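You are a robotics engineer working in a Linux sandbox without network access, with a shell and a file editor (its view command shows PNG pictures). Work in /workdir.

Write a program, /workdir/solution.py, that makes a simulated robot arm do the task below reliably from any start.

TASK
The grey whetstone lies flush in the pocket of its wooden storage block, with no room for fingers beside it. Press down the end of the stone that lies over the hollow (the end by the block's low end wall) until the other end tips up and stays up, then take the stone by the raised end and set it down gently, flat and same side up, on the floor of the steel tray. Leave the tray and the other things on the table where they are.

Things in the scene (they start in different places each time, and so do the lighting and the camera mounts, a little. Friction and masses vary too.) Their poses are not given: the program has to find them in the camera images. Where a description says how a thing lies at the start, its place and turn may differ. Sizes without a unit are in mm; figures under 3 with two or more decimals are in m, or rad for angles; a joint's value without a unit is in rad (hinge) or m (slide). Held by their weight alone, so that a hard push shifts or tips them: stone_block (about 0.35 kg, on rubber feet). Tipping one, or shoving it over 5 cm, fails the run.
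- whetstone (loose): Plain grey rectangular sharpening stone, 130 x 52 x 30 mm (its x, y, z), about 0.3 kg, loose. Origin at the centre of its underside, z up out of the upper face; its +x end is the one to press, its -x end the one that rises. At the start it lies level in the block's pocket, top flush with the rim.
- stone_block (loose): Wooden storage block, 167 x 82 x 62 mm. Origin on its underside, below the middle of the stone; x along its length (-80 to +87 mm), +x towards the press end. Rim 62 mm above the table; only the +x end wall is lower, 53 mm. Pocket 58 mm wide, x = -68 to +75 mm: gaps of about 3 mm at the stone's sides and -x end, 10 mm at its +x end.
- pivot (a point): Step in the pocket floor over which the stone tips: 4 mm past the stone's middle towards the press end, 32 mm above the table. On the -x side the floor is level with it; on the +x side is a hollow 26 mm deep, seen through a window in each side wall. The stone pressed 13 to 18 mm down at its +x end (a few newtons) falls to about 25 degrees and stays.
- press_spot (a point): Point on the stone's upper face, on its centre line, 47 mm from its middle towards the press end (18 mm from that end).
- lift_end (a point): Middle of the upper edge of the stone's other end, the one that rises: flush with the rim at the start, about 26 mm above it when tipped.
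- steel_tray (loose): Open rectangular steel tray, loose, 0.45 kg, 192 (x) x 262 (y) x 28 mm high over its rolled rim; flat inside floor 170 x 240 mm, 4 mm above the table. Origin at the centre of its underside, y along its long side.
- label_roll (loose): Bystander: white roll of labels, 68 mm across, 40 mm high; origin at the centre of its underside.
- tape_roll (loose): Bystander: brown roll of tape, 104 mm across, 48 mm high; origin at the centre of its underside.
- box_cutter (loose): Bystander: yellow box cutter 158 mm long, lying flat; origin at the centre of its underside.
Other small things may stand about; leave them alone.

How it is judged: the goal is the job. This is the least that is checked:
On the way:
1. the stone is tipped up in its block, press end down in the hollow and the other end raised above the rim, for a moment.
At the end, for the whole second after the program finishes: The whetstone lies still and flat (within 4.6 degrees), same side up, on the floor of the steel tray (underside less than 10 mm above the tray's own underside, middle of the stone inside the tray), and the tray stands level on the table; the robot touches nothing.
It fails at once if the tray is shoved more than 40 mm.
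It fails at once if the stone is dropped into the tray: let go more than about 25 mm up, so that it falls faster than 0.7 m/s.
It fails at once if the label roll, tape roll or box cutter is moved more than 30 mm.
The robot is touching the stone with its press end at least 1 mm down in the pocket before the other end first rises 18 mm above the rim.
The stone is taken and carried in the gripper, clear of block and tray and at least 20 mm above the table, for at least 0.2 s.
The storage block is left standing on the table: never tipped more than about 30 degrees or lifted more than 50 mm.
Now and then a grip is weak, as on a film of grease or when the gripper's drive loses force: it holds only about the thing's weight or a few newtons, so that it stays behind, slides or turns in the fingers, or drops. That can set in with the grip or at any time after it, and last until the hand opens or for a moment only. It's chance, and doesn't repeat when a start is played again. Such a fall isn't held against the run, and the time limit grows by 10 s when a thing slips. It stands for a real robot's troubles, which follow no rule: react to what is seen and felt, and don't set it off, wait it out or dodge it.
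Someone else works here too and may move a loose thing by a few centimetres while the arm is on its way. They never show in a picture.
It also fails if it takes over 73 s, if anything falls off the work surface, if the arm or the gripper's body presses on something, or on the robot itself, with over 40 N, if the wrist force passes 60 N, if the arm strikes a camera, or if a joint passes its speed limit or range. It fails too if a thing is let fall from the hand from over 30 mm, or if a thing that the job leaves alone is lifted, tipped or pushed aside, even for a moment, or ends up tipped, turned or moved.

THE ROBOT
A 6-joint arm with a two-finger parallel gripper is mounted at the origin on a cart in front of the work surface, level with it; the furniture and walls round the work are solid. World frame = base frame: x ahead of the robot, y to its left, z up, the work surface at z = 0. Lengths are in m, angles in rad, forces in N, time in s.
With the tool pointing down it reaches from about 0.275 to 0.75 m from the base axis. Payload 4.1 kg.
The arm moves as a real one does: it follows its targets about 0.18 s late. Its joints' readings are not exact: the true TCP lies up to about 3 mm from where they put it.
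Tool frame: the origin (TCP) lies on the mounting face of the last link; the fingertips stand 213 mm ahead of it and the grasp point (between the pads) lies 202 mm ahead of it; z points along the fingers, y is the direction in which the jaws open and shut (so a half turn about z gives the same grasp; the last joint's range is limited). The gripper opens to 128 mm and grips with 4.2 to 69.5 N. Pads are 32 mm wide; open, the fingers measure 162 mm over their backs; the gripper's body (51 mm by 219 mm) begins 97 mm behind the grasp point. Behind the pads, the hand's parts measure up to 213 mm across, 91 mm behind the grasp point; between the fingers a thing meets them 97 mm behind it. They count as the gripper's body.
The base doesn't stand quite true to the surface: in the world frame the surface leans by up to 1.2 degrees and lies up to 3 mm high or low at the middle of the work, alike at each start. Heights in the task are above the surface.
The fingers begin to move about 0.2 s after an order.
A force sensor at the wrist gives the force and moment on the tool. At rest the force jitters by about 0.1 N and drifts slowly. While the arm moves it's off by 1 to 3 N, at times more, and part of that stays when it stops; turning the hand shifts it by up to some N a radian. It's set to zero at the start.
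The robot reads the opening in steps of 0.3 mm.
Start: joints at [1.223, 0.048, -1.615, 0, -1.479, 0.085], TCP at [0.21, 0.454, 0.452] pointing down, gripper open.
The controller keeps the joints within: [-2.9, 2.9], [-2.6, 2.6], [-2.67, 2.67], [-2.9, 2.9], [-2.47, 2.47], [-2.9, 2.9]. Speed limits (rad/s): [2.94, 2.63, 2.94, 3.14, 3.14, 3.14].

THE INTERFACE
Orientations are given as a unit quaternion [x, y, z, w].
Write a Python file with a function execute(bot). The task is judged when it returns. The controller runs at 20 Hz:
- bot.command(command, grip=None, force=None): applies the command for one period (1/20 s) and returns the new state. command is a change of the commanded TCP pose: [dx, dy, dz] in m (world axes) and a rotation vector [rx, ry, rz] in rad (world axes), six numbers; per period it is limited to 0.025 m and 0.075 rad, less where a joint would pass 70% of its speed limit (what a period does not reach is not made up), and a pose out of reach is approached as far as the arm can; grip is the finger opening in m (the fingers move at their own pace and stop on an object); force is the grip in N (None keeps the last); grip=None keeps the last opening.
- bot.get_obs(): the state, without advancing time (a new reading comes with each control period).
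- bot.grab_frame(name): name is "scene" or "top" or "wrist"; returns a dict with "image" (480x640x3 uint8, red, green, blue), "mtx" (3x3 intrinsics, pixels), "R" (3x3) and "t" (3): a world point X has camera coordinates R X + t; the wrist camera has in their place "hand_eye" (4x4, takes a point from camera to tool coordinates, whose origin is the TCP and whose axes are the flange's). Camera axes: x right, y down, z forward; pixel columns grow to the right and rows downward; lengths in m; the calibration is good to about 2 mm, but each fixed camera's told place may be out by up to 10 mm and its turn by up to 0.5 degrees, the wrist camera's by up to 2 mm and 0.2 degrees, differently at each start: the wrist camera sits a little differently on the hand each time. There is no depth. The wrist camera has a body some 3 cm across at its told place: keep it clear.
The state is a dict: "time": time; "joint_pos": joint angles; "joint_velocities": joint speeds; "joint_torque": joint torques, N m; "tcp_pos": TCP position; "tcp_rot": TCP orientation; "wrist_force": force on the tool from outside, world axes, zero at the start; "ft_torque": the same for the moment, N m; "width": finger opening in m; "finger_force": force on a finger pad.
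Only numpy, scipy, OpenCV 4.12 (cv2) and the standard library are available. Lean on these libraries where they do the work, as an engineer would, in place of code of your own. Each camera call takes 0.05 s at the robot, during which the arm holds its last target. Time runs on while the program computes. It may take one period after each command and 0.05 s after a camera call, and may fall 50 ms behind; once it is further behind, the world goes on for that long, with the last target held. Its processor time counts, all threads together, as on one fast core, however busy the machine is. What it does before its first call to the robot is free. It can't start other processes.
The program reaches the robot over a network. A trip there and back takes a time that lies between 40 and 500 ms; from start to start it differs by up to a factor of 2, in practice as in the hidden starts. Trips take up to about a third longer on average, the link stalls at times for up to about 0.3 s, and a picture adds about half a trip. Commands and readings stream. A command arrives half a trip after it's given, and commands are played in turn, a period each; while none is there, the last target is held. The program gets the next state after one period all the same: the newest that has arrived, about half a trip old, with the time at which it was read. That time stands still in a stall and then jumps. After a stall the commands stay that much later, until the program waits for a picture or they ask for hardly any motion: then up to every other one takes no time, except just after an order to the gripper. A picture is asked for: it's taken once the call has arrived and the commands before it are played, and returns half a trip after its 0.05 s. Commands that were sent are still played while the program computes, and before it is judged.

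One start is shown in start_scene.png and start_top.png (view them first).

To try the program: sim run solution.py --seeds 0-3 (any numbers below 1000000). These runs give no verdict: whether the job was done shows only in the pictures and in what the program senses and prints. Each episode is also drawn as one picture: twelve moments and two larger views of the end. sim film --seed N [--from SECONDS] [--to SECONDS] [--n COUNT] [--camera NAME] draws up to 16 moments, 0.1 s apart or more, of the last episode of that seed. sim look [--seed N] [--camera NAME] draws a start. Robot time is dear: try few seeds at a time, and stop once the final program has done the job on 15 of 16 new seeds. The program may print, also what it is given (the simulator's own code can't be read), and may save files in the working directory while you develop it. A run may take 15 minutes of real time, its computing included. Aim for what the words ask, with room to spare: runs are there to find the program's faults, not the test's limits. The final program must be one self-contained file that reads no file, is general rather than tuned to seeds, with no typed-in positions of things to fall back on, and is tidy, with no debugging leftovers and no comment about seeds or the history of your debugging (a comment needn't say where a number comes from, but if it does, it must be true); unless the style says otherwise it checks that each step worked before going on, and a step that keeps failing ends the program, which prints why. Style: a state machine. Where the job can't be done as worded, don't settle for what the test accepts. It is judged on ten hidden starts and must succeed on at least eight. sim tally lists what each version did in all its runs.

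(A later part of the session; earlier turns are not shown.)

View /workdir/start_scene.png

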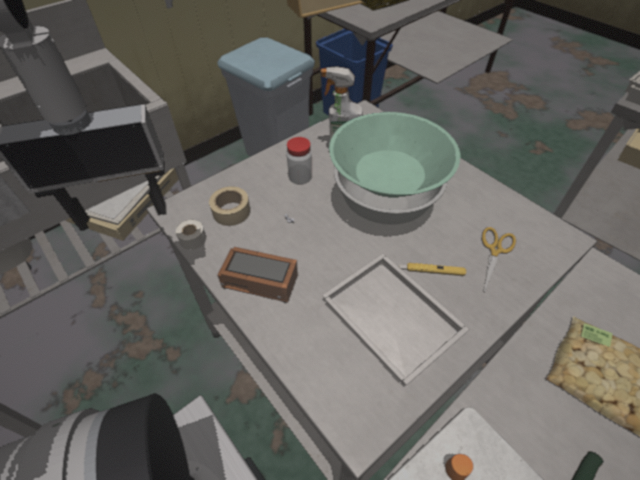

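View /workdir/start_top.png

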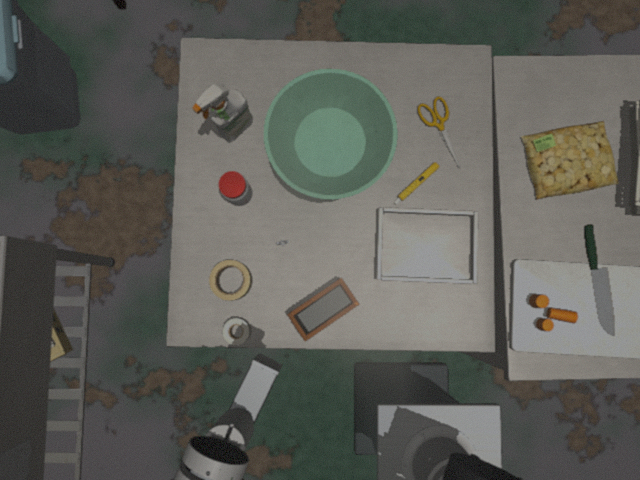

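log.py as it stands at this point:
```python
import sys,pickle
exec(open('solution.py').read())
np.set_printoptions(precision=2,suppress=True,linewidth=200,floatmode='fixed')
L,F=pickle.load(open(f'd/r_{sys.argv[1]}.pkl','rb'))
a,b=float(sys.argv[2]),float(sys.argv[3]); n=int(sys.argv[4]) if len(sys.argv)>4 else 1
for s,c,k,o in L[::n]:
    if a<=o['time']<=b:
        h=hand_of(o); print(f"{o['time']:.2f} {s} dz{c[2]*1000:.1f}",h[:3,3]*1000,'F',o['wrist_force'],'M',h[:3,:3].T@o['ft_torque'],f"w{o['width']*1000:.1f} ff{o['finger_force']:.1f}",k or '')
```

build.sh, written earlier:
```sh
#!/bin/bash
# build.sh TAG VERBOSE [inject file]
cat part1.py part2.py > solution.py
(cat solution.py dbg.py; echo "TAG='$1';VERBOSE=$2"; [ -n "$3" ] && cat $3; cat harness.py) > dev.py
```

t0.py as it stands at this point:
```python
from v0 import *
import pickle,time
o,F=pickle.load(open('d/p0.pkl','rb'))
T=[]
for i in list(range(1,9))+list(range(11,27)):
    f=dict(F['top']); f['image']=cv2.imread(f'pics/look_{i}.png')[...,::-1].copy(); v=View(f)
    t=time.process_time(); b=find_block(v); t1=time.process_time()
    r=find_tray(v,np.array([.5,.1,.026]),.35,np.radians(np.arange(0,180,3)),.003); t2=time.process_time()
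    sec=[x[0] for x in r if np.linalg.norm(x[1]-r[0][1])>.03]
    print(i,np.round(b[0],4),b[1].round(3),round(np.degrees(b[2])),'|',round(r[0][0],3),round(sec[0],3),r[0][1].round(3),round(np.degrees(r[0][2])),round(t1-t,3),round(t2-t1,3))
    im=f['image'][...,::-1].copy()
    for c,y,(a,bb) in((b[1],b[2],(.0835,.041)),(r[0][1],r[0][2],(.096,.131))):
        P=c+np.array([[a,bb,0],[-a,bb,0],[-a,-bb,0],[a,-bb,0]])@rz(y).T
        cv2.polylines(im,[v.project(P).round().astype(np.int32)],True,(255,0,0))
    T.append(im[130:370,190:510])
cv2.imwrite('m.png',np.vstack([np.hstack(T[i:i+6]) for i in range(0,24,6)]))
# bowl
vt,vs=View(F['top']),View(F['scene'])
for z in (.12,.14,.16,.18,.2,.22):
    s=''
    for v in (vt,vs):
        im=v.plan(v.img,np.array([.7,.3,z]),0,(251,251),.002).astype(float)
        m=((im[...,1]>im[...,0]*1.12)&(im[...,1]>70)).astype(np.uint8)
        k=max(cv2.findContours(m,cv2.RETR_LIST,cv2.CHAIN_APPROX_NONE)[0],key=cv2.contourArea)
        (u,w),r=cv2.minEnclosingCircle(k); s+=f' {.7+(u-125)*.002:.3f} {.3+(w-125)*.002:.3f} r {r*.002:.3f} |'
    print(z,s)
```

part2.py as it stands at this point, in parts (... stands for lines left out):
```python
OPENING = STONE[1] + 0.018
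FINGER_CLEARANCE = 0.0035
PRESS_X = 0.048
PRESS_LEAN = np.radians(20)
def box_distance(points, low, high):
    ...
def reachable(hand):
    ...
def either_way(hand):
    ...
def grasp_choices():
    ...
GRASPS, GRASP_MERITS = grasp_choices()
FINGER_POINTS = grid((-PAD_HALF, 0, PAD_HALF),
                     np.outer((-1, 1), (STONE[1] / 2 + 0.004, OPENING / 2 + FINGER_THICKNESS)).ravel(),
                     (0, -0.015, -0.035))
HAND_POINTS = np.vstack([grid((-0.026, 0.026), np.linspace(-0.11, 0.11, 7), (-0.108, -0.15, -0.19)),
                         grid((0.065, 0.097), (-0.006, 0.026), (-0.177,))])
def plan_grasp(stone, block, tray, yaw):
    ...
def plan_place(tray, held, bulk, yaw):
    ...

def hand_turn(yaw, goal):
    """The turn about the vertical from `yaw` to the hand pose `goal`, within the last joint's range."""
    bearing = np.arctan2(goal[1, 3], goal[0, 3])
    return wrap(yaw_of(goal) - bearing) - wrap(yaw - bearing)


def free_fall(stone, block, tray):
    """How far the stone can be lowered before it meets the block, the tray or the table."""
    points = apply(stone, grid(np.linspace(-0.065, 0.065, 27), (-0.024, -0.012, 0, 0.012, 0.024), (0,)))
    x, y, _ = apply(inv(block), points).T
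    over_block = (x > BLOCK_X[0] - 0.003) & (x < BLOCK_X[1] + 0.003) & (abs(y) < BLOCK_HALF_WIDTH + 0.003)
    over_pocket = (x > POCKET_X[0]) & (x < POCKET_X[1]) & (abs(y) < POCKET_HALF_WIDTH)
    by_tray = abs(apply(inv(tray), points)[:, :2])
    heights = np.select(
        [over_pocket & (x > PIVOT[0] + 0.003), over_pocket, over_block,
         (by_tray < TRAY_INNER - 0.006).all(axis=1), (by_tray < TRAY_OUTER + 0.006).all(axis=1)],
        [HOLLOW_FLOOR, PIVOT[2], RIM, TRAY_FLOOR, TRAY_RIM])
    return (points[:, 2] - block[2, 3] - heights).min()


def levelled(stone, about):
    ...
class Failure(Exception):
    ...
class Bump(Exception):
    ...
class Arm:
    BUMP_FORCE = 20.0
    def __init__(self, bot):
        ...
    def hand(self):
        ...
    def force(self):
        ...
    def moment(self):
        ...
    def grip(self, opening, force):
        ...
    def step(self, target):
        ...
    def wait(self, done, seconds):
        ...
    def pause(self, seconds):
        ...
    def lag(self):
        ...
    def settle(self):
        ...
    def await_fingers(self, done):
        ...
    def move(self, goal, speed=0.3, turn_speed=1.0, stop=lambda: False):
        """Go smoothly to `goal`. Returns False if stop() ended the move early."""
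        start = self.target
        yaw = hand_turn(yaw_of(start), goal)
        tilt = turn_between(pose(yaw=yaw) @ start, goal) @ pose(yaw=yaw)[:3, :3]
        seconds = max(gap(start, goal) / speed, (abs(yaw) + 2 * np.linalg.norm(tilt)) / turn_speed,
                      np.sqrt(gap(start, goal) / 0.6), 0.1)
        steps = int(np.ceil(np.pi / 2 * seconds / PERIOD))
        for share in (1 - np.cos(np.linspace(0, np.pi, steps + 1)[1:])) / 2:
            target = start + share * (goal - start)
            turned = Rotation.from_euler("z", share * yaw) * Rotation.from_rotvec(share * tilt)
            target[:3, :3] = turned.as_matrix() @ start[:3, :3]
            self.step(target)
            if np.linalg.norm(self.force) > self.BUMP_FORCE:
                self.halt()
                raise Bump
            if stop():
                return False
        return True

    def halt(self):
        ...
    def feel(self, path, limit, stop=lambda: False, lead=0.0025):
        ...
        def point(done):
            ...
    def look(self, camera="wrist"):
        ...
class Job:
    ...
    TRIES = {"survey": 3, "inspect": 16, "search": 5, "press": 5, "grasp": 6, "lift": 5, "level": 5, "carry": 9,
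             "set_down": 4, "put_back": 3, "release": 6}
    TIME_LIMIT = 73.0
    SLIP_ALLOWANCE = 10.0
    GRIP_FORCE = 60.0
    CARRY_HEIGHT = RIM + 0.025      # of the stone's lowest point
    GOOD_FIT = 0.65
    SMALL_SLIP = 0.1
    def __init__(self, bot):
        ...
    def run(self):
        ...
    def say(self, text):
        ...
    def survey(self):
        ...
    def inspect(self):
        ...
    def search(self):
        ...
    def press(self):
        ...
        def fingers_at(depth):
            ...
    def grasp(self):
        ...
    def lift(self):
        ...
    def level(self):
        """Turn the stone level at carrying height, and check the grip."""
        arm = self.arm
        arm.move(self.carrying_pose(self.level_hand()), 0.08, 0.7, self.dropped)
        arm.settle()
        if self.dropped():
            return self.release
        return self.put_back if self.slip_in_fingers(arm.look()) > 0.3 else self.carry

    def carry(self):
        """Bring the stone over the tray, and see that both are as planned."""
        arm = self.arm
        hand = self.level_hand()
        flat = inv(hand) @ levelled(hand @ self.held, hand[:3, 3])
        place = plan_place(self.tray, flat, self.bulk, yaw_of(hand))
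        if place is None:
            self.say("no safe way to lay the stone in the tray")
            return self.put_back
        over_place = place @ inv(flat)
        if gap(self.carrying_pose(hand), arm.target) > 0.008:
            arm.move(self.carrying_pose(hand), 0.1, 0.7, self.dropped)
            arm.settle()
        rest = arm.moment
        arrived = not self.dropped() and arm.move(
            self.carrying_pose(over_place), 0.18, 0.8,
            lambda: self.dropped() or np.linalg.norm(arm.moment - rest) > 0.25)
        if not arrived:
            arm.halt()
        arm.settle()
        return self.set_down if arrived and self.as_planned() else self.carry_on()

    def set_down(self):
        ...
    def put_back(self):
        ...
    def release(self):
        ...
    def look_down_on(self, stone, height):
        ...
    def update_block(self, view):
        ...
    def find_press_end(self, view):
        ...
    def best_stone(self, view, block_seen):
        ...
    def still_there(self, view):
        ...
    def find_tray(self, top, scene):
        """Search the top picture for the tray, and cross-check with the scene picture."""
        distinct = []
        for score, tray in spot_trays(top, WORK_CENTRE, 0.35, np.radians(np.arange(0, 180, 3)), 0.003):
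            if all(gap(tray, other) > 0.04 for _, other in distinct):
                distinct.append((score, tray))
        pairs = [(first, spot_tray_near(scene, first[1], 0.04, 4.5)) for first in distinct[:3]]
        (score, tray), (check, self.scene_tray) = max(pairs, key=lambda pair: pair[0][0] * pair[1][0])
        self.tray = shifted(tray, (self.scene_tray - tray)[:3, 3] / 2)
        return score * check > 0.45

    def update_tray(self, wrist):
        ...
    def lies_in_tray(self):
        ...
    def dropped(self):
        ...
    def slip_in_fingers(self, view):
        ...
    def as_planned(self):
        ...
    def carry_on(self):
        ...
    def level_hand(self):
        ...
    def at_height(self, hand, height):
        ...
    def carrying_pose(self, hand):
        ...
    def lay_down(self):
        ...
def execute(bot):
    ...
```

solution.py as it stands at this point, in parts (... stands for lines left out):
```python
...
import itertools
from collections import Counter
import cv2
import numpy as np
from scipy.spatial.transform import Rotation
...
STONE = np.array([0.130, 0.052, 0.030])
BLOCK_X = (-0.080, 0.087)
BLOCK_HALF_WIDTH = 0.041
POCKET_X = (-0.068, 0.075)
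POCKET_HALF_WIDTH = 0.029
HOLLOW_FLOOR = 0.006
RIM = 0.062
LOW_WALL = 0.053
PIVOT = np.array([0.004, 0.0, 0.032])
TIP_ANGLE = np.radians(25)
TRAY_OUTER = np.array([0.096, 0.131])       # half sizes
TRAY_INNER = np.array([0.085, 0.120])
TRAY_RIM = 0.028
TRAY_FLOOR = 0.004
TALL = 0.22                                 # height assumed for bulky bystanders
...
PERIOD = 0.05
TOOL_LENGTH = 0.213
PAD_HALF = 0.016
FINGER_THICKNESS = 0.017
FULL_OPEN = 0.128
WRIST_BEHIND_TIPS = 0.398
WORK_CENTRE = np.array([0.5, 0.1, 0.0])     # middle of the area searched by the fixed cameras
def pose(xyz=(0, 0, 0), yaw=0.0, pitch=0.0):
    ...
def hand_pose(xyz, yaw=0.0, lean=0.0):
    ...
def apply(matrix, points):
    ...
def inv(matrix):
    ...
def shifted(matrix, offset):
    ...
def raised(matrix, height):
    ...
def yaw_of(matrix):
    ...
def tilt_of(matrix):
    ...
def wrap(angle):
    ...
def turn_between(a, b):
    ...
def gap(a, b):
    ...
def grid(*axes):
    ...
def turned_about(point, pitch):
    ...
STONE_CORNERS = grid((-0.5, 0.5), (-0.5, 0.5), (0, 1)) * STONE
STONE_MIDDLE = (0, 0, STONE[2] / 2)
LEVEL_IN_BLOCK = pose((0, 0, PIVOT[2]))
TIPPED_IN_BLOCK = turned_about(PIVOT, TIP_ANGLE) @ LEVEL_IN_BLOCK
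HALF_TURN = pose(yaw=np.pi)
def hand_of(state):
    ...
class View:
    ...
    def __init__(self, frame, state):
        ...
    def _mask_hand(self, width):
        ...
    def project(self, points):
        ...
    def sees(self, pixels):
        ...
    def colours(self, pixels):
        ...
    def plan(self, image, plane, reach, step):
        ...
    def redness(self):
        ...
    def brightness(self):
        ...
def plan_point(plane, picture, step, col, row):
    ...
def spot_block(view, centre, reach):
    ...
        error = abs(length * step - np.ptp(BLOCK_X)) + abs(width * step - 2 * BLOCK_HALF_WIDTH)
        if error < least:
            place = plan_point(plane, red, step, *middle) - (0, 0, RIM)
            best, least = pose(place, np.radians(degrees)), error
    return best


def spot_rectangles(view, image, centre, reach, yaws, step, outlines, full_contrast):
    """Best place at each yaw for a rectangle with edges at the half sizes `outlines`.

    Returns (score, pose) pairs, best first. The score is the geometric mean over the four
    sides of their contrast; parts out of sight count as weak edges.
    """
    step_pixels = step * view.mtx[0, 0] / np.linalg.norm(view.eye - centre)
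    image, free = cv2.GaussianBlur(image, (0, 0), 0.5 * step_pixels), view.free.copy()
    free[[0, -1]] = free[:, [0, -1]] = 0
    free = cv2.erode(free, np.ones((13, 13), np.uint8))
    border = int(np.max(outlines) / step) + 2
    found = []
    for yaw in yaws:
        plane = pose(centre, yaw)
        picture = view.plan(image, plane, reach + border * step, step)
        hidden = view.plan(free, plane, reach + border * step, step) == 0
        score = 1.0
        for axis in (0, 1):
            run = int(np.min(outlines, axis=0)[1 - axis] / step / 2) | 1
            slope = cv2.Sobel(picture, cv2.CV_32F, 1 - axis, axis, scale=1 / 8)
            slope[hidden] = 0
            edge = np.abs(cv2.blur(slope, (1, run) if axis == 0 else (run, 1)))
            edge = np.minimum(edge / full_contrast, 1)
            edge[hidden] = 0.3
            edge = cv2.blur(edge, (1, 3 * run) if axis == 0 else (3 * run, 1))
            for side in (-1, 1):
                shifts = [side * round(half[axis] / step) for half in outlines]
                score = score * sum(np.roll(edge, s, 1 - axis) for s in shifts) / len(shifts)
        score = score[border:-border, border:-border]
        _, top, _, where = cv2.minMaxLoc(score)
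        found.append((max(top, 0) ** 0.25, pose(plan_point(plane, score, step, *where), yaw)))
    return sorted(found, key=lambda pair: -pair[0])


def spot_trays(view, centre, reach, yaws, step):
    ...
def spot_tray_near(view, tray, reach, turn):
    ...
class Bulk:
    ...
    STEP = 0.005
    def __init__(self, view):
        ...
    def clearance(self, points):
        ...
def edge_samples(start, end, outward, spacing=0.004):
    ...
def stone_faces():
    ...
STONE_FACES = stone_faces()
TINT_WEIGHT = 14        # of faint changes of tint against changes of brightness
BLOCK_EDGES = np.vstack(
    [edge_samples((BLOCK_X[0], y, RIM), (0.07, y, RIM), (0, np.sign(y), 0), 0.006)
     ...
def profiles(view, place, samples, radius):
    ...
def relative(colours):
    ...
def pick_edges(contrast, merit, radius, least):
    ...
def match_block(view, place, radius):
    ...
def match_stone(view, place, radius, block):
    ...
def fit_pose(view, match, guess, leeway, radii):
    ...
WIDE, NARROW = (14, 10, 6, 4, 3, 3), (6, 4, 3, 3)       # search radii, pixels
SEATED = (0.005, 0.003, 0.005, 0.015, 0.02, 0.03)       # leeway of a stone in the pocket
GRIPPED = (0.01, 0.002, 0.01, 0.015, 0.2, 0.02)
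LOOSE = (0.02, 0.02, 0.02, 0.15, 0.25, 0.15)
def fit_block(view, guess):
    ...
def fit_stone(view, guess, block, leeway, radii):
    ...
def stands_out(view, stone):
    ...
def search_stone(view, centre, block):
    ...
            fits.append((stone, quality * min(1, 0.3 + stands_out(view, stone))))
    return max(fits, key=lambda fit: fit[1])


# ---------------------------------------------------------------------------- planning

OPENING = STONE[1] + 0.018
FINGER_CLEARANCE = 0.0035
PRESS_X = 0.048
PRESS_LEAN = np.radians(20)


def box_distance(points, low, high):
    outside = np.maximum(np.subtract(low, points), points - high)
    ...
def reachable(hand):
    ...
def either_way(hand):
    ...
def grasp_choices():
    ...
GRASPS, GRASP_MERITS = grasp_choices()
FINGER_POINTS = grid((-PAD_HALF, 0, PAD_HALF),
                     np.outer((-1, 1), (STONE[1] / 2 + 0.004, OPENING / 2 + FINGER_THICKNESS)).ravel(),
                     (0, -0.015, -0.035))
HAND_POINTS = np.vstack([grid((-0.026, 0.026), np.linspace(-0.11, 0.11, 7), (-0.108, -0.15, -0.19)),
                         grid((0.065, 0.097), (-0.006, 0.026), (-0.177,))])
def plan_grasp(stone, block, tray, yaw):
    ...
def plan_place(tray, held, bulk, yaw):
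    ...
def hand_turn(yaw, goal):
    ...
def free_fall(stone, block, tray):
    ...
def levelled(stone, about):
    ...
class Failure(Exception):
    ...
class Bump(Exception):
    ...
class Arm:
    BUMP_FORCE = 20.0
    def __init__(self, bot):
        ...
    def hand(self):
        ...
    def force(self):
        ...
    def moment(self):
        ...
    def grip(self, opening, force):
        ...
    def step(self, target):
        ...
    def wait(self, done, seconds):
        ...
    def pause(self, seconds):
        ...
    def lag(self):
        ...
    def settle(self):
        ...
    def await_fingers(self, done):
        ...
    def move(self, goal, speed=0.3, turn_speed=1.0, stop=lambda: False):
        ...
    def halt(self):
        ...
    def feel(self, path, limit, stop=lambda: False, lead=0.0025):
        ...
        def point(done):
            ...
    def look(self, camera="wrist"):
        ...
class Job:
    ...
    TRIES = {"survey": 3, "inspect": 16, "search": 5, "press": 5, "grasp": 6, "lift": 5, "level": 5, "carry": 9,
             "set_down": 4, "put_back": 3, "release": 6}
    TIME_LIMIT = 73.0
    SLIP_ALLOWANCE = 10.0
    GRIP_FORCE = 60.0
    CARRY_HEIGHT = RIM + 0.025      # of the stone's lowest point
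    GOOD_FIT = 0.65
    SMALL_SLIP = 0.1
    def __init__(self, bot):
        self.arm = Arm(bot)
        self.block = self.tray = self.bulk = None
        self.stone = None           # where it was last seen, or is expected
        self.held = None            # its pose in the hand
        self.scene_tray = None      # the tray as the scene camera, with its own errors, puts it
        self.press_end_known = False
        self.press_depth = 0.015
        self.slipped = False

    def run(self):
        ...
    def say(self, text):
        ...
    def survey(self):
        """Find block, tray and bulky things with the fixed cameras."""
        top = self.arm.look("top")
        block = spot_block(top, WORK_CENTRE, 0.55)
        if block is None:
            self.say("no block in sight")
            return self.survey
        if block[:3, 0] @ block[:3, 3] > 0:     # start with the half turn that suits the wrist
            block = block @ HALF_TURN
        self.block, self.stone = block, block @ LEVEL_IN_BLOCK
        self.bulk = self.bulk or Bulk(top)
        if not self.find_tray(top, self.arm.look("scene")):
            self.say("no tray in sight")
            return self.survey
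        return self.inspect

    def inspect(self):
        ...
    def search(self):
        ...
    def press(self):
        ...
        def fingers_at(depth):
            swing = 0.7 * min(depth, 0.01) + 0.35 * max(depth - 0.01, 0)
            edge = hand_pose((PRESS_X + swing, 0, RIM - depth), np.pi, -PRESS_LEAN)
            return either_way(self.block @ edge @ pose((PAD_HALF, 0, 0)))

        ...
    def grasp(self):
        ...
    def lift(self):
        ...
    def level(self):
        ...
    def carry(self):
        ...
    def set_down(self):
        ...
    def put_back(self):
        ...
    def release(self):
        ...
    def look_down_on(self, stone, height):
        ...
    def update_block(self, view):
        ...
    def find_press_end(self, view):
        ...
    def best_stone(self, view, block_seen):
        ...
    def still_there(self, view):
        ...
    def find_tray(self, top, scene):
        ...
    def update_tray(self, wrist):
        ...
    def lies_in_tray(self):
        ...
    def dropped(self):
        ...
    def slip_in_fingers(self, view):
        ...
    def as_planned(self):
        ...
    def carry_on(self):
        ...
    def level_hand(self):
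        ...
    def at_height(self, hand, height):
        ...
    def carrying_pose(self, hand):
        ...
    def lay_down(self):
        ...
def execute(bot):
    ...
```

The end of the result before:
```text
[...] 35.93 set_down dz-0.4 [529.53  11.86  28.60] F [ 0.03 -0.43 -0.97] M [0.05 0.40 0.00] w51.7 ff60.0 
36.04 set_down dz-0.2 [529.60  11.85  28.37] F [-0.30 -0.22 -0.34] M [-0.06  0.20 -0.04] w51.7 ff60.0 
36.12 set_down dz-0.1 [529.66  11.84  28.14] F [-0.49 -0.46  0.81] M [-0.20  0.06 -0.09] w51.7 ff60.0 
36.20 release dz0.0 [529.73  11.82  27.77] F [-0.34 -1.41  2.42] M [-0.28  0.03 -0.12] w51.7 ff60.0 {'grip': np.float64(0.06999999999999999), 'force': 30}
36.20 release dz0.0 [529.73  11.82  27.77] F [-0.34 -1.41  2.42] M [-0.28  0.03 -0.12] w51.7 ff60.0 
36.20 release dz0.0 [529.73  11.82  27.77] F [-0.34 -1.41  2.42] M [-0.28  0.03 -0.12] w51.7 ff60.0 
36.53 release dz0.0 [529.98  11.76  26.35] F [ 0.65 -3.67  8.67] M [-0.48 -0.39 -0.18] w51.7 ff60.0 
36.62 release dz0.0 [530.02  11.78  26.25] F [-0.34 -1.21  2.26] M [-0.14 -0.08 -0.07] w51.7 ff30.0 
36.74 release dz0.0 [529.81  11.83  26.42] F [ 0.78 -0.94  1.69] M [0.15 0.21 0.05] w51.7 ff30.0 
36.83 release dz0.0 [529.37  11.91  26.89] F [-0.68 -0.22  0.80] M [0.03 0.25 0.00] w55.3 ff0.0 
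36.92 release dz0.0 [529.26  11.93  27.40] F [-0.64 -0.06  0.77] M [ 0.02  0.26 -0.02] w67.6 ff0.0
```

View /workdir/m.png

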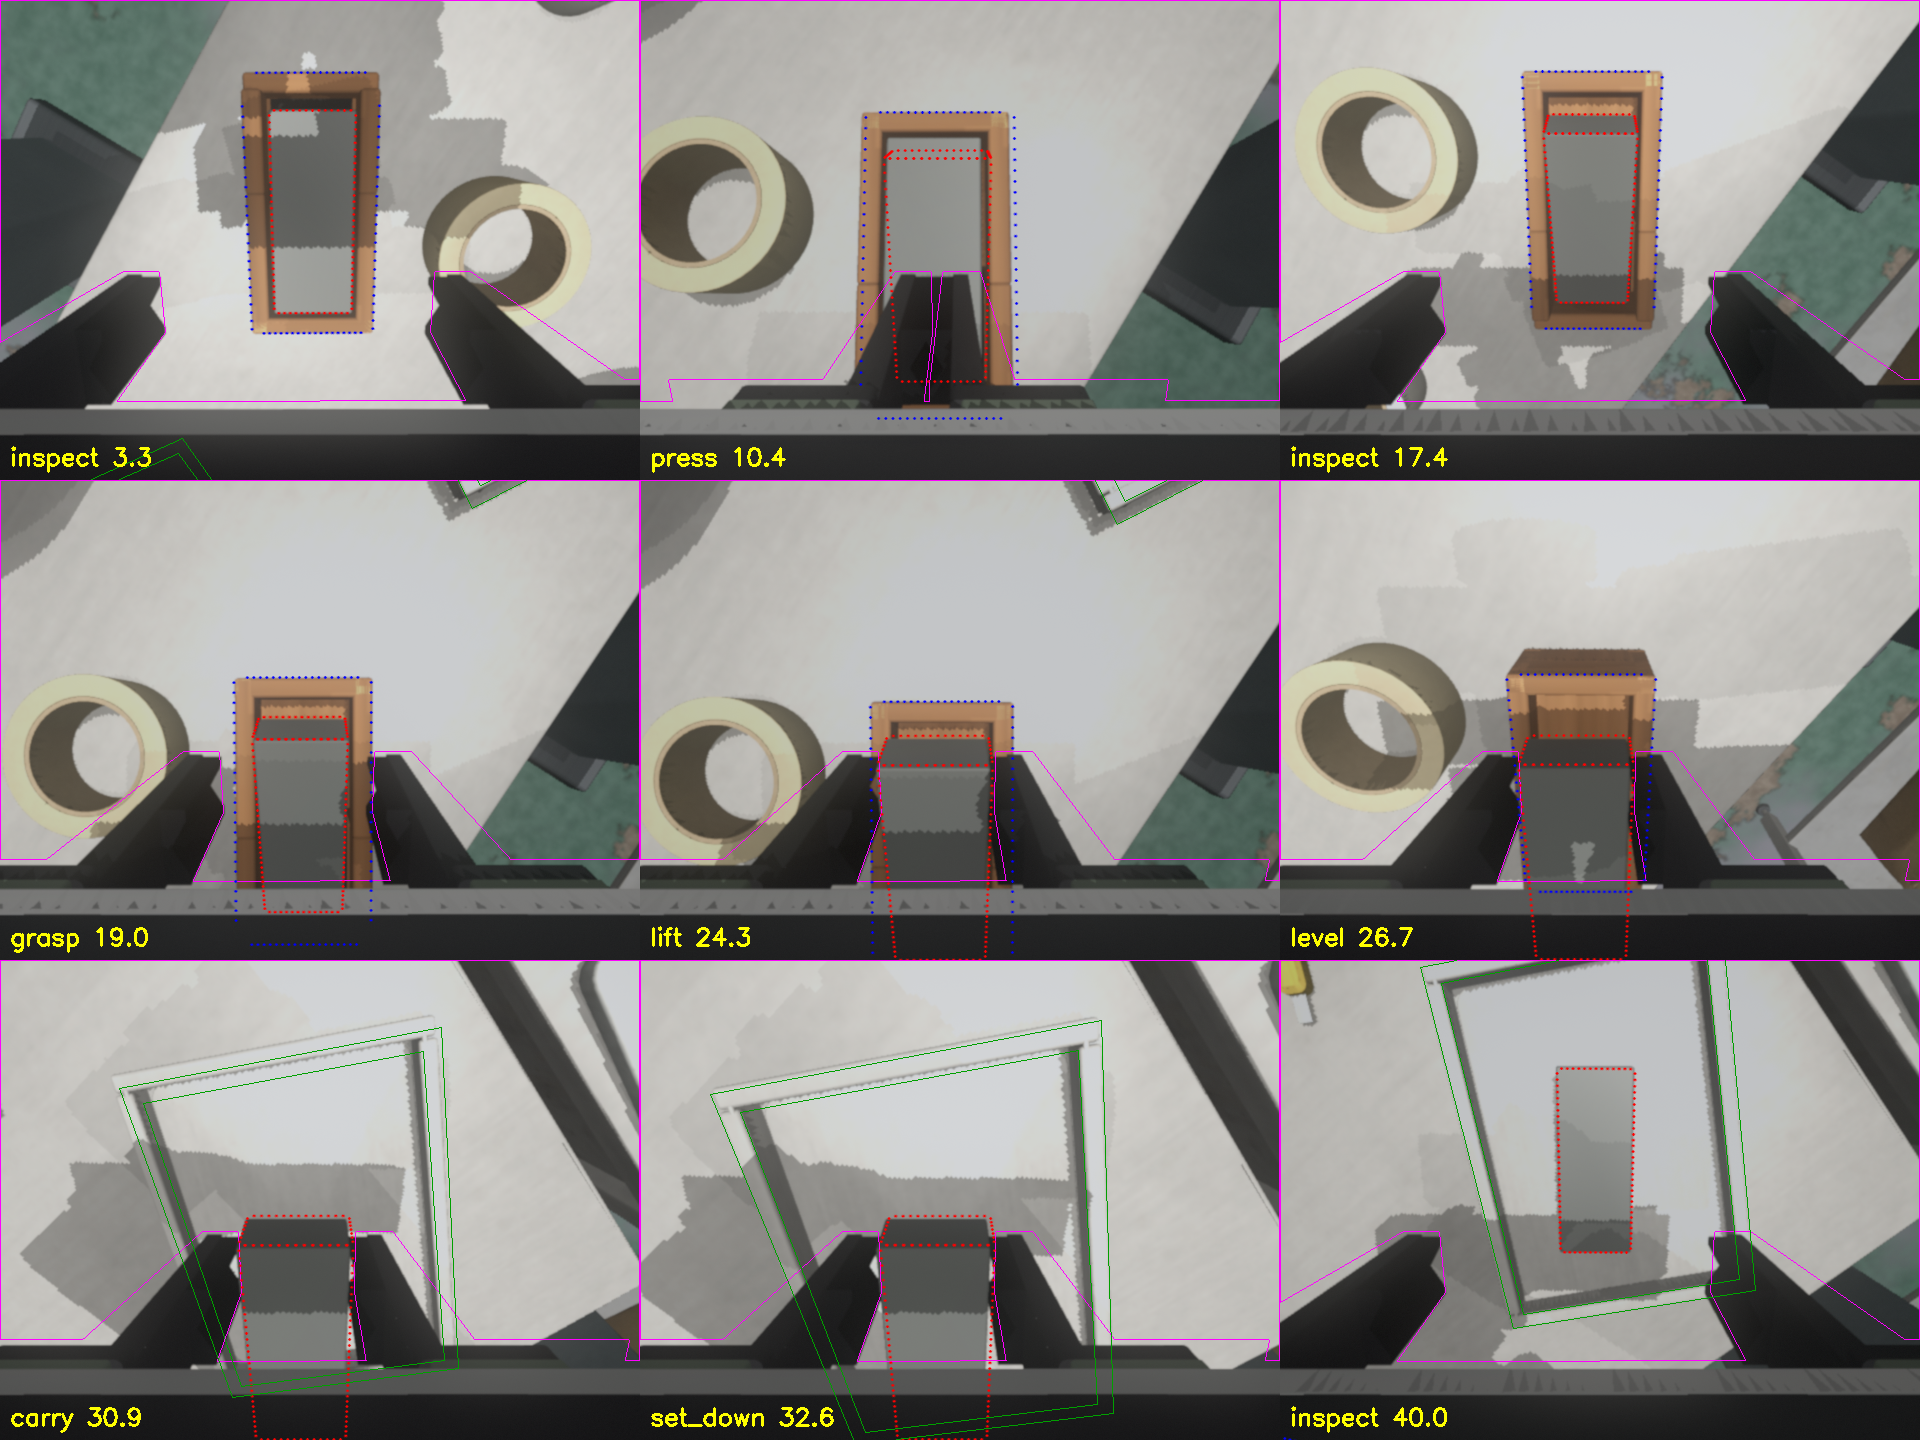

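```bash
cd /workdir; python3 log.py 30394_a 22.5 23.9 2; python3 - <<'E'
s=open('part1.py').read()
def rep(a,b):
    global s
    assert a in s,a
    s=s.replace(a,b)
rep('''def spot_rectangles(''','''def gap_end_forward(view, block):
    """Turn a rough block pose so that +x is the end with the wide gap beside the stone."""
    def blue(end):
        points = grid(end * np.linspace(0.058, 0.07, 5), np.linspace(-0.018, 0.018, 7), (RIM,))
        return view.colours(view.project(apply(block, points))[None])[..., 2].mean()

    return block if blue(1) < blue(-1) else block @ HALF_TURN


def spot_rectangles(''')
open('part1.py','w').write(s)
s=open('part2.py').read()
rep('''        if block[:3, 0] @ block[:3, 3] > 0:     # start with the half turn that suits the wrist
            block = block @ HALF_TURN
        self.block, self.stone = block, block @ LEVEL_IN_BLOCK
''','''        self.block = gap_end_forward(top, block)
        self.stone = self.block @ LEVEL_IN_BLOCK
''')
rep("0.7 * min(depth, 0.01) + 0.35 *","0.62 * min(depth, 0.01) + 0.3 *")
rep("FINGER_CLEARANCE = 0.0035","FINGER_CLEARANCE = 0.0045")
rep("self.press_depth = 0.015","self.press_depth = 0.0145")
open('part2.py','w').write(s)
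E
./build.sh a 0; cat > t7.py <<'E'
exec(open('solution.py').read())
import pickle
o,F=pickle.load(open('d/p0.pkl','rb'))
for i in list(range(1,9))+list(range(11,27)):
    f=dict(F['top']); f['image']=cv2.imread(f'pics/look_{i}.png')[...,::-1].copy(); v=View(f,o)
    b=gap_end_forward(v,spot_block(v,WORK_CENTRE,.55)); B=Bulk(v)
    r=spot_trays(v, WORK_CENTRE, 0.35, np.radians(np.arange(0, 180, 3)), 0.003)
    s=b@TIPPED_IN_BLOCK; h=plan_grasp(s,b,r[0][1],yaw_of(b)+np.pi); held=inv(h)@s; p=plan_place(r[0][1],held,B,yaw_of(h))
    lv=levelled(s,h[:3,3])@inv(held); lv=raised(lv,.087-(lv@held)[2,3]); hp=p@inv(held); hc=raised(hp,.083)
    print(i,round(np.degrees(yaw_of(b))),'tray',round(r[0][0],2),[round(a,2) for a,c in r if gap(c,r[0][1])>.04][0],'bulk',(B.distance==0).sum(),'clear grasp/level/over/place',[round(B.clearance(apply(x,HAND_POINTS))*1000) for x in (h,lv,hc,hp)],'turn',round(np.degrees(hand_turn(yaw_of(h),hp))),'in tray',round(np.degrees(yaw_of(inv(r[0][1])@p))),(inv(held)[:3,3]*1000).round())
E
python3 t7.py
```

```text
22.55 grasp dz0.0 [434.76 379.90  71.71] F [ 1.08 -1.00  1.17] M [ 0.04 -0.14  0.10] w51.7 ff59.9 
22.64 grasp dz0.0 [434.79 379.89  71.68] F [-0.10 -0.67  0.77] M [ 0.02 -0.22  0.10] w51.7 ff59.9 
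22.73 grasp dz0.0 [434.76 379.83  71.67] F [-0.74 -1.27  0.72] M [-0.19 -0.19 -0.17] w51.7 ff38.0 
22.84 grasp dz0.0 [434.76 379.83  71.67] F [-0.64 -1.10  1.12] M [-0.17 -0.13 -0.15] w51.7 ff30.0 
22.93 lift dz1.5 [434.76 379.83  71.67] F [-0.79 -1.14  0.95] M [-0.16 -0.15 -0.13] w51.7 ff30.0 
23.05 lift dz3.1 [434.76 379.83  71.67] F [-0.84 -0.99  0.79] M [-0.16 -0.15 -0.14] w51.7 ff30.0 
23.15 lift dz3.9 [434.75 379.83  71.67] F [-0.82 -1.03  1.01] M [-0.17 -0.14 -0.15] w51.7 ff30.0 
23.22 lift dz3.6 [434.76 379.81  71.68] F [-1.05  0.40  0.47] M [-0.02 -0.43 -0.10] w51.7 ff30.0 
23.31 lift dz2.4 [434.57 378.94  72.74] F [-0.72  0.80 -2.92] M [ 0.10 -0.51  0.04] w51.7 ff30.0 
23.44 lift dz0.5 [435.17 377.17  79.77] F [-0.68 -0.28 -3.92] M [-0.02 -0.32  0.01] w51.7 ff60.0 
23.55 lift dz0.0 [436.66 376.76  88.94] F [-0.97 -0.36 -3.39] M [-0.20 -0.28 -0.08] w51.7 ff60.0 
23.57 lift dz0.0 [436.86 376.67  90.37] F [-0.49 -0.56 -2.97] M [-0.24 -0.31 -0.09] w51.7 ff60.0 
23.57 lift dz0.0 [436.86 376.67  90.37] F [-0.49 -0.56 -2.97] M [-0.24 -0.31 -0.09] w51.7 ff60.0 
23.82 lift dz0.0 [438.52 375.71 101.91] F [ 0.18 -0.01 -2.83] M [ 0.02 -0.29 -0.00] w51.7 ff60.0 
1 -124 tray 0.9 0.68 bulk 5654 clear grasp/level/over/place [75, 52, 70, 55] turn 16 in tray 120 [-48.  -0.  19.]
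2 129 tray 0.99 0.66 bulk 5377 clear grasp/level/over/place [40, 0, 127, 119] turn -3 in tray 90 [-48.   0.  19.]
3 -170 tray 0.77 0.62 bulk 5435 clear grasp/level/over/place [103, 46, 42, 42] turn 20 in tray 180 [-48.  -0.  19.]
4 128 tray 0.84 0.69 bulk 5806 clear grasp/level/over/place [90, 63, 64, 53] turn 39 in tray 80 [-48.  -0.  19.]
5 153 tray 0.82 0.8 bulk 8303 clear grasp/level/over/place [40, 0, 102, 95] turn 26 in tray 80 [-48.  -0.  19.]
6 162 tray 0.81 0.63 bulk 5378 clear grasp/level/over/place [162, 92, 102, 95] turn 5 in tray 80 [-48.  -0.  19.]
7 145 tray 0.85 0.78 bulk 5606 clear grasp/level/over/place [120, 64, 136, 129] turn 16 in tray 80 [-48.  -0.  19.]
8 174 tray 0.78 0.72 bulk 4350 clear grasp/level/over/place [106, 46, 137, 130] turn 26 in tray 80 [-48.  -0.  19.]
11 -147 tray 0.85 0.67 bulk 5358 clear grasp/level/over/place [62, 16, 93, 82] turn 1 in tray 100 [-48.   0.  19.]
12 136 tray 0.81 0.68 bulk 4877 clear grasp/level/over/place [40, 10, 76, 62] turn 13 in tray 80 [-48.  -0.  19.]
13 119 tray 1.0 0.66 bulk 5896 clear grasp/level/over/place [30, 22, 130, 123] turn 51 in tray 80 [-48.  -0.  19.]
14 137 tray 0.81 0.76 bulk 4876 clear grasp/level/over/place [54, 15, 116, 111] turn 6 in tray 80 [-48.  -0.  19.]
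15 150 tray 0.96 0.7 bulk 5271 clear grasp/level/over/place [97, 45, 111, 102] turn -50 in tray 100 [-48.  -0.  19.]
16 -135 tray 0.97 0.67 bulk 6130 clear grasp/level/over/place [110, 78, 55, 43] turn -41 in tray 100 [-48.   0.  19.]
17 122 tray 0.96 0.63 bulk 5218 clear grasp/level/over/place [164, 120, 123, 118] turn 18 in tray 80 [-48.   0.  19.]
18 160 tray 0.87 0.7 bulk 5330 clear grasp/level/over/place [51, 5, 84, 74] turn 22 in tray 80 [-48.   0.  19.]
19 163 tray 0.9 0.59 bulk 6964 clear grasp/level/over/place [92, 45, 119, 111] turn 13 in tray 80 [-48.  -0.  19.]
20 127 tray 0.76 0.71 bulk 5953 clear grasp/level/over/place [80, 44, 130, 123] turn -2 in tray 80 [-48.  -0.  19.]
21 124 tray 0.88 0.76 bulk 5282 clear grasp/level/over/place [76, 33, 95, 85] turn -1 in tray 90 [-48.  -0.  19.]
22 -177 tray 0.95 0.63 bulk 5052 clear grasp/level/over/place [62, 35, 101, 91] turn 77 in tray -100 [-48.  -0.  19.]
23 126 tray 0.86 0.7 bulk 5320 clear grasp/level/over/place [116, 80, 85, 85] turn -17 in tray 100 [-48.  -0.  19.]
24 -163 tray 0.85 0.69 bulk 4903 clear grasp/level/over/place [65, 33, 39, 39] turn -63 in tray 80 [-48.   0.  19.]
25 129 tray 1.0 0.66 bulk 5447 clear grasp/level/over/place [91, 46, 41, 41] turn -13 in tray 80 [-48.   0.  19.]
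26 179 tray 0.87 0.71 bulk 5130 clear grasp/level/over/place [154, 85, 89, 88] turn -46 in tray 100 [-48.   0.  19.]
```

```bash
cd /workdir; python3 - <<'E'
s=open('part2.py').read()
def rep(a,b):
    global s
    assert a in s,a
    s=s.replace(a,b)
def between(a,b,new):
    global s
    i=s.index(a); j=s.index(b,i); s=s[:i]+new+s[j:]
rep('''def free_fall(''','''def hand_path(start, goal, shares):
    """Hand poses at `shares` of the way from start to goal, the fingertips going straight."""
    yaw = hand_turn(yaw_of(start), goal)
    tilt = turn_between(start, pose(yaw=-yaw) @ goal)
    turns = Rotation.from_rotvec(np.outer(shares, (0, 0, yaw))) * Rotation.from_rotvec(np.outer(shares, tilt))
    hands = start + np.multiply.outer(shares, goal - start)
    hands[:, :3, :3] = turns.as_matrix() @ start[:3, :3]
    return hands


def headroom(start, goal, bulk):
    """By how much to raise a move so that the hand passes well clear of bulky things."""
    points = np.vstack([apply(hand, HAND_POINTS) for hand in hand_path(start, goal, np.linspace(0, 1, 12))])
    return next(height for height in np.arange(0, 2 * TALL, 0.005)
                if bulk.clearance(points + (0, 0, height)) > 0.015)


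def free_fall(''')
between("        tilt = turn_between(pose(yaw=yaw) @ start","            self.step(target)\n            if np.linalg.norm(self.force) >","""        tilt = np.linalg.norm(turn_between(start, pose(yaw=-yaw) @ goal))
        seconds = max(gap(start, goal) / speed, (abs(yaw) + 2 * tilt) / turn_speed,
                      np.sqrt(gap(start, goal) / 0.6), 0.1)
        steps = int(np.ceil(np.pi / 2 * seconds / PERIOD))
        for target in hand_path(start, goal, (1 - np.cos(np.linspace(0, np.pi, steps + 1)[1:])) / 2):
""")
rep("""        arm.move(self.carrying_pose(self.level_hand()), 0.08, 0.7, self.dropped)
""","""        hand = self.carrying_pose(self.level_hand())
        arm.move(raised(hand, headroom(hand, hand, self.bulk)), 0.08, 0.7, self.dropped)
""")
between("        over_place = place @ inv(flat)","        if not arrived:","""        start, goal = self.carrying_pose(hand), self.carrying_pose(place @ inv(flat))
        extra = headroom(start, goal, self.bulk)
        if gap(raised(start, extra), arm.target) > 0.004 or tilt_of(inv(hand) @ arm.target) > 0.02:
            arm.move(raised(start, extra), 0.1, 0.7, self.dropped)
            arm.settle()
        rest = arm.moment
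        arrived = not self.dropped() and arm.move(
            raised(goal, extra), 0.18, 0.8, lambda: self.dropped() or np.linalg.norm(arm.moment - rest) > 0.25)
""")
rep("distinct[:3]","distinct[:5]")
open('part2.py','w').write(s)
E
./build.sh a 0; sim run dev.py --seeds 3-6
```

```text
seed 3: ran (38.07 s, 1.03 s of it while the program computed)
  peaks (forces smoothed over 0.04 s; joint_speed as a share of its limit): {'wrist_N': 5.63, 'joint_speed': 0.26}
  printed:
      0.0 s  survey
      0.6 s  inspect
      3.6 s  press
     10.8 s  inspect
     13.0 s  grasp
     18.8 s  lift
     20.3 s  level
     22.9 s  carry
     26.6 s  set_down
     31.9 s  release
     33.2 s  inspect
     35.9 s  done: the stone lies flat in the tray
     35.9 s  end
    saved 29440_a
seed 4: ran (36.93 s, 0.6 s of it while the program computed)
  peaks (forces smoothed over 0.04 s; joint_speed as a share of its limit): {'wrist_N': 18.94, 'joint_speed': 0.41}
  printed:
      0.0 s  survey
      0.6 s  inspect
      4.9 s  press
     11.4 s  inspect
     13.4 s  grasp
     18.8 s  lift
     20.2 s  level
     22.7 s  carry
     26.3 s  set_down
     31.5 s  release
     32.8 s  inspect
     35.4 s  done: the stone lies flat in the tray
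     35.4 s  end
    saved 30297_a
seed 5: ran (37.5 s, 0.74 s of it while the program computed)
  peaks (forces smoothed over 0.04 s; joint_speed as a share of its limit): {'wrist_N': 15.35, 'joint_speed': 0.4}
  printed:
      0.0 s  survey
      0.8 s  inspect
      4.6 s  press
     11.7 s  inspect
     13.8 s  grasp
     19.4 s  lift
     20.9 s  level
     23.5 s  carry
     26.5 s  set_down
     31.7 s  release
     33.1 s  inspect
     36.0 s  done: the stone lies flat in the tray
     36.0 s  end
    saved 30038_a
seed 6: ran (37.48 s, 0.62 s of it while the program computed)
  peaks (forces smoothed over 0.04 s; joint_speed as a share of its limit): {'wrist_N': 5.45, 'joint_speed': 0.41}
  printed:
      0.0 s  survey
      0.6 s  inspect
      4.2 s  press
     11.3 s  inspect
     13.5 s  grasp
     19.1 s  lift
     20.7 s  level
     23.3 s  carry
     26.9 s  set_down
     31.9 s  release
     33.2 s  inspect
     35.9 s  done: the stone lies flat in the tray
     35.9 s  end
    saved 26601_a
seed 3 drawn, picture: /workdir/pics/film_12_3.png
seed 4 drawn, picture: /workdir/pics/film_12_4.png
seed 5 drawn, picture: /workdir/pics/film_12_5.png
seed 6 drawn, picture: /workdir/pics/film_12_6.png
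4 run
```

View /workdir/pics/film_12_5.png

```bash
cd /workdir; cat > summ.py <<'E'
import sys,pickle
exec(open('solution.py').read()); exec(open('dbg.py').read())
np.set_printoptions(precision=1,suppress=True)
for t in sys.argv[1:]:
    L,F=pickle.load(open(f'd/r_{t}.pkl','rb')); pk={}
    for s,c,k,o in L: pk[s]=max(pk.get(s,0),round(float(np.linalg.norm(o['wrist_force'])),1))
    ff=[(round(o['time'],1),round(o['finger_force'])) for s,c,k,o in L if s in('lift','level','carry') and o['finger_force']<50]
    W=[x for x in F if x['n']=='wrist']
    tip=[desc(inv(x['block'])@x['stone']) for x in W if x['state']=='grasp']
    print(t,pk,'weak',ff[:1],ff[-1:],'\n   tipped',tip,'\n   final',desc(inv(W[-1]['tray'])@W[-1]['stone']))
E
python3 summ.py 29440_a 30297_a 30038_a 26601_a
```

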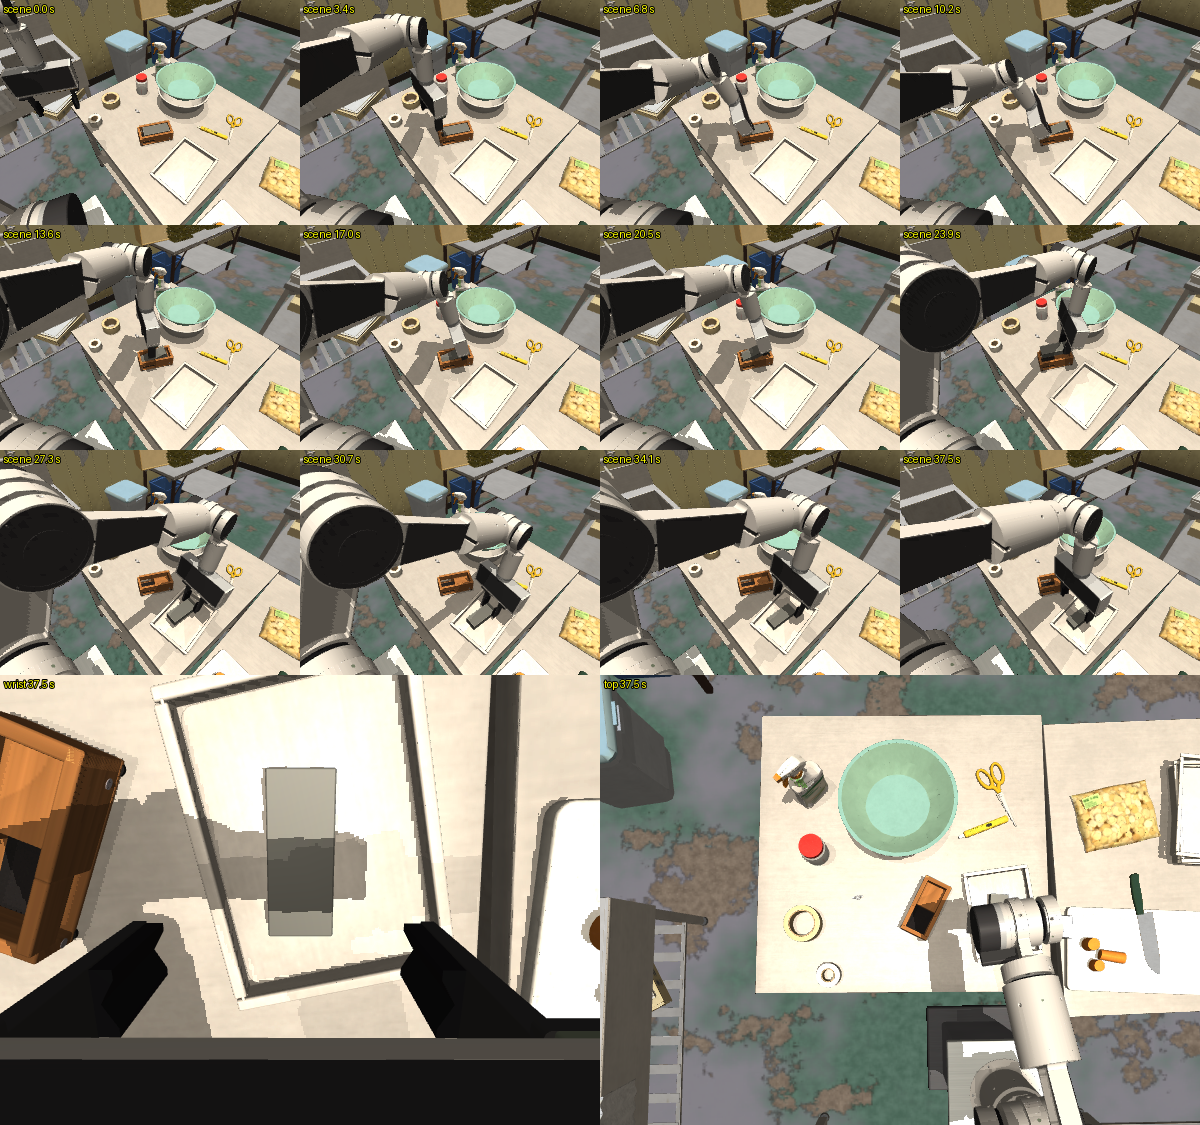

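```text
29440_a {'inspect': 3.0, 'press': 1.7, 'grasp': 3.1, 'lift': 4.8, 'level': 4.9, 'carry': 5.4, 'set_down': 5.8, 'release': 5.5} weak [] [] 
   tipped ['[ 3.1 -0.4 33.5] ypr [-1.1 24.4 -0.6]'] 
   final [-18.8  10.8   5. ] ypr [96.9 -0.1 -0. ]
30297_a {'inspect': 3.0, 'press': 19.3, 'grasp': 4.6, 'lift': 4.4, 'level': 3.5, 'carry': 4.6, 'set_down': 4.0, 'release': 6.5} weak [] [] 
   tipped ['[ 3.6 -0.4 32.5] ypr [-0.1 23.9  0.1]'] 
   final [ 8.9 16.6  4.7] ypr [78.6 -0.2  0. ]
30038_a {'inspect': 2.9, 'press': 15.9, 'grasp': 8.6, 'lift': 8.5, 'level': 3.8, 'carry': 5.2, 'set_down': 4.7, 'release': 7.7} weak [] [] 
   tipped ['[ 3.5 -0.2 33. ] ypr [-0.2 23.7 -0.1]'] 
   final [11.1 12.5  3.9] ypr [78.  -0.3 -0.1]
26601_a {'inspect': 2.5, 'press': 1.7, 'grasp': 1.8, 'lift': 3.9, 'level': 4.3, 'carry': 4.2, 'set_down': 4.8, 'release': 5.8} weak [] [] 
   tipped ['[ 3.3  0.1 33.2] ypr [-0.3 23.7 -0.3]'] 
   final [14.2  8.5  3.2] ypr [81.5  0.8 -0. ]
```

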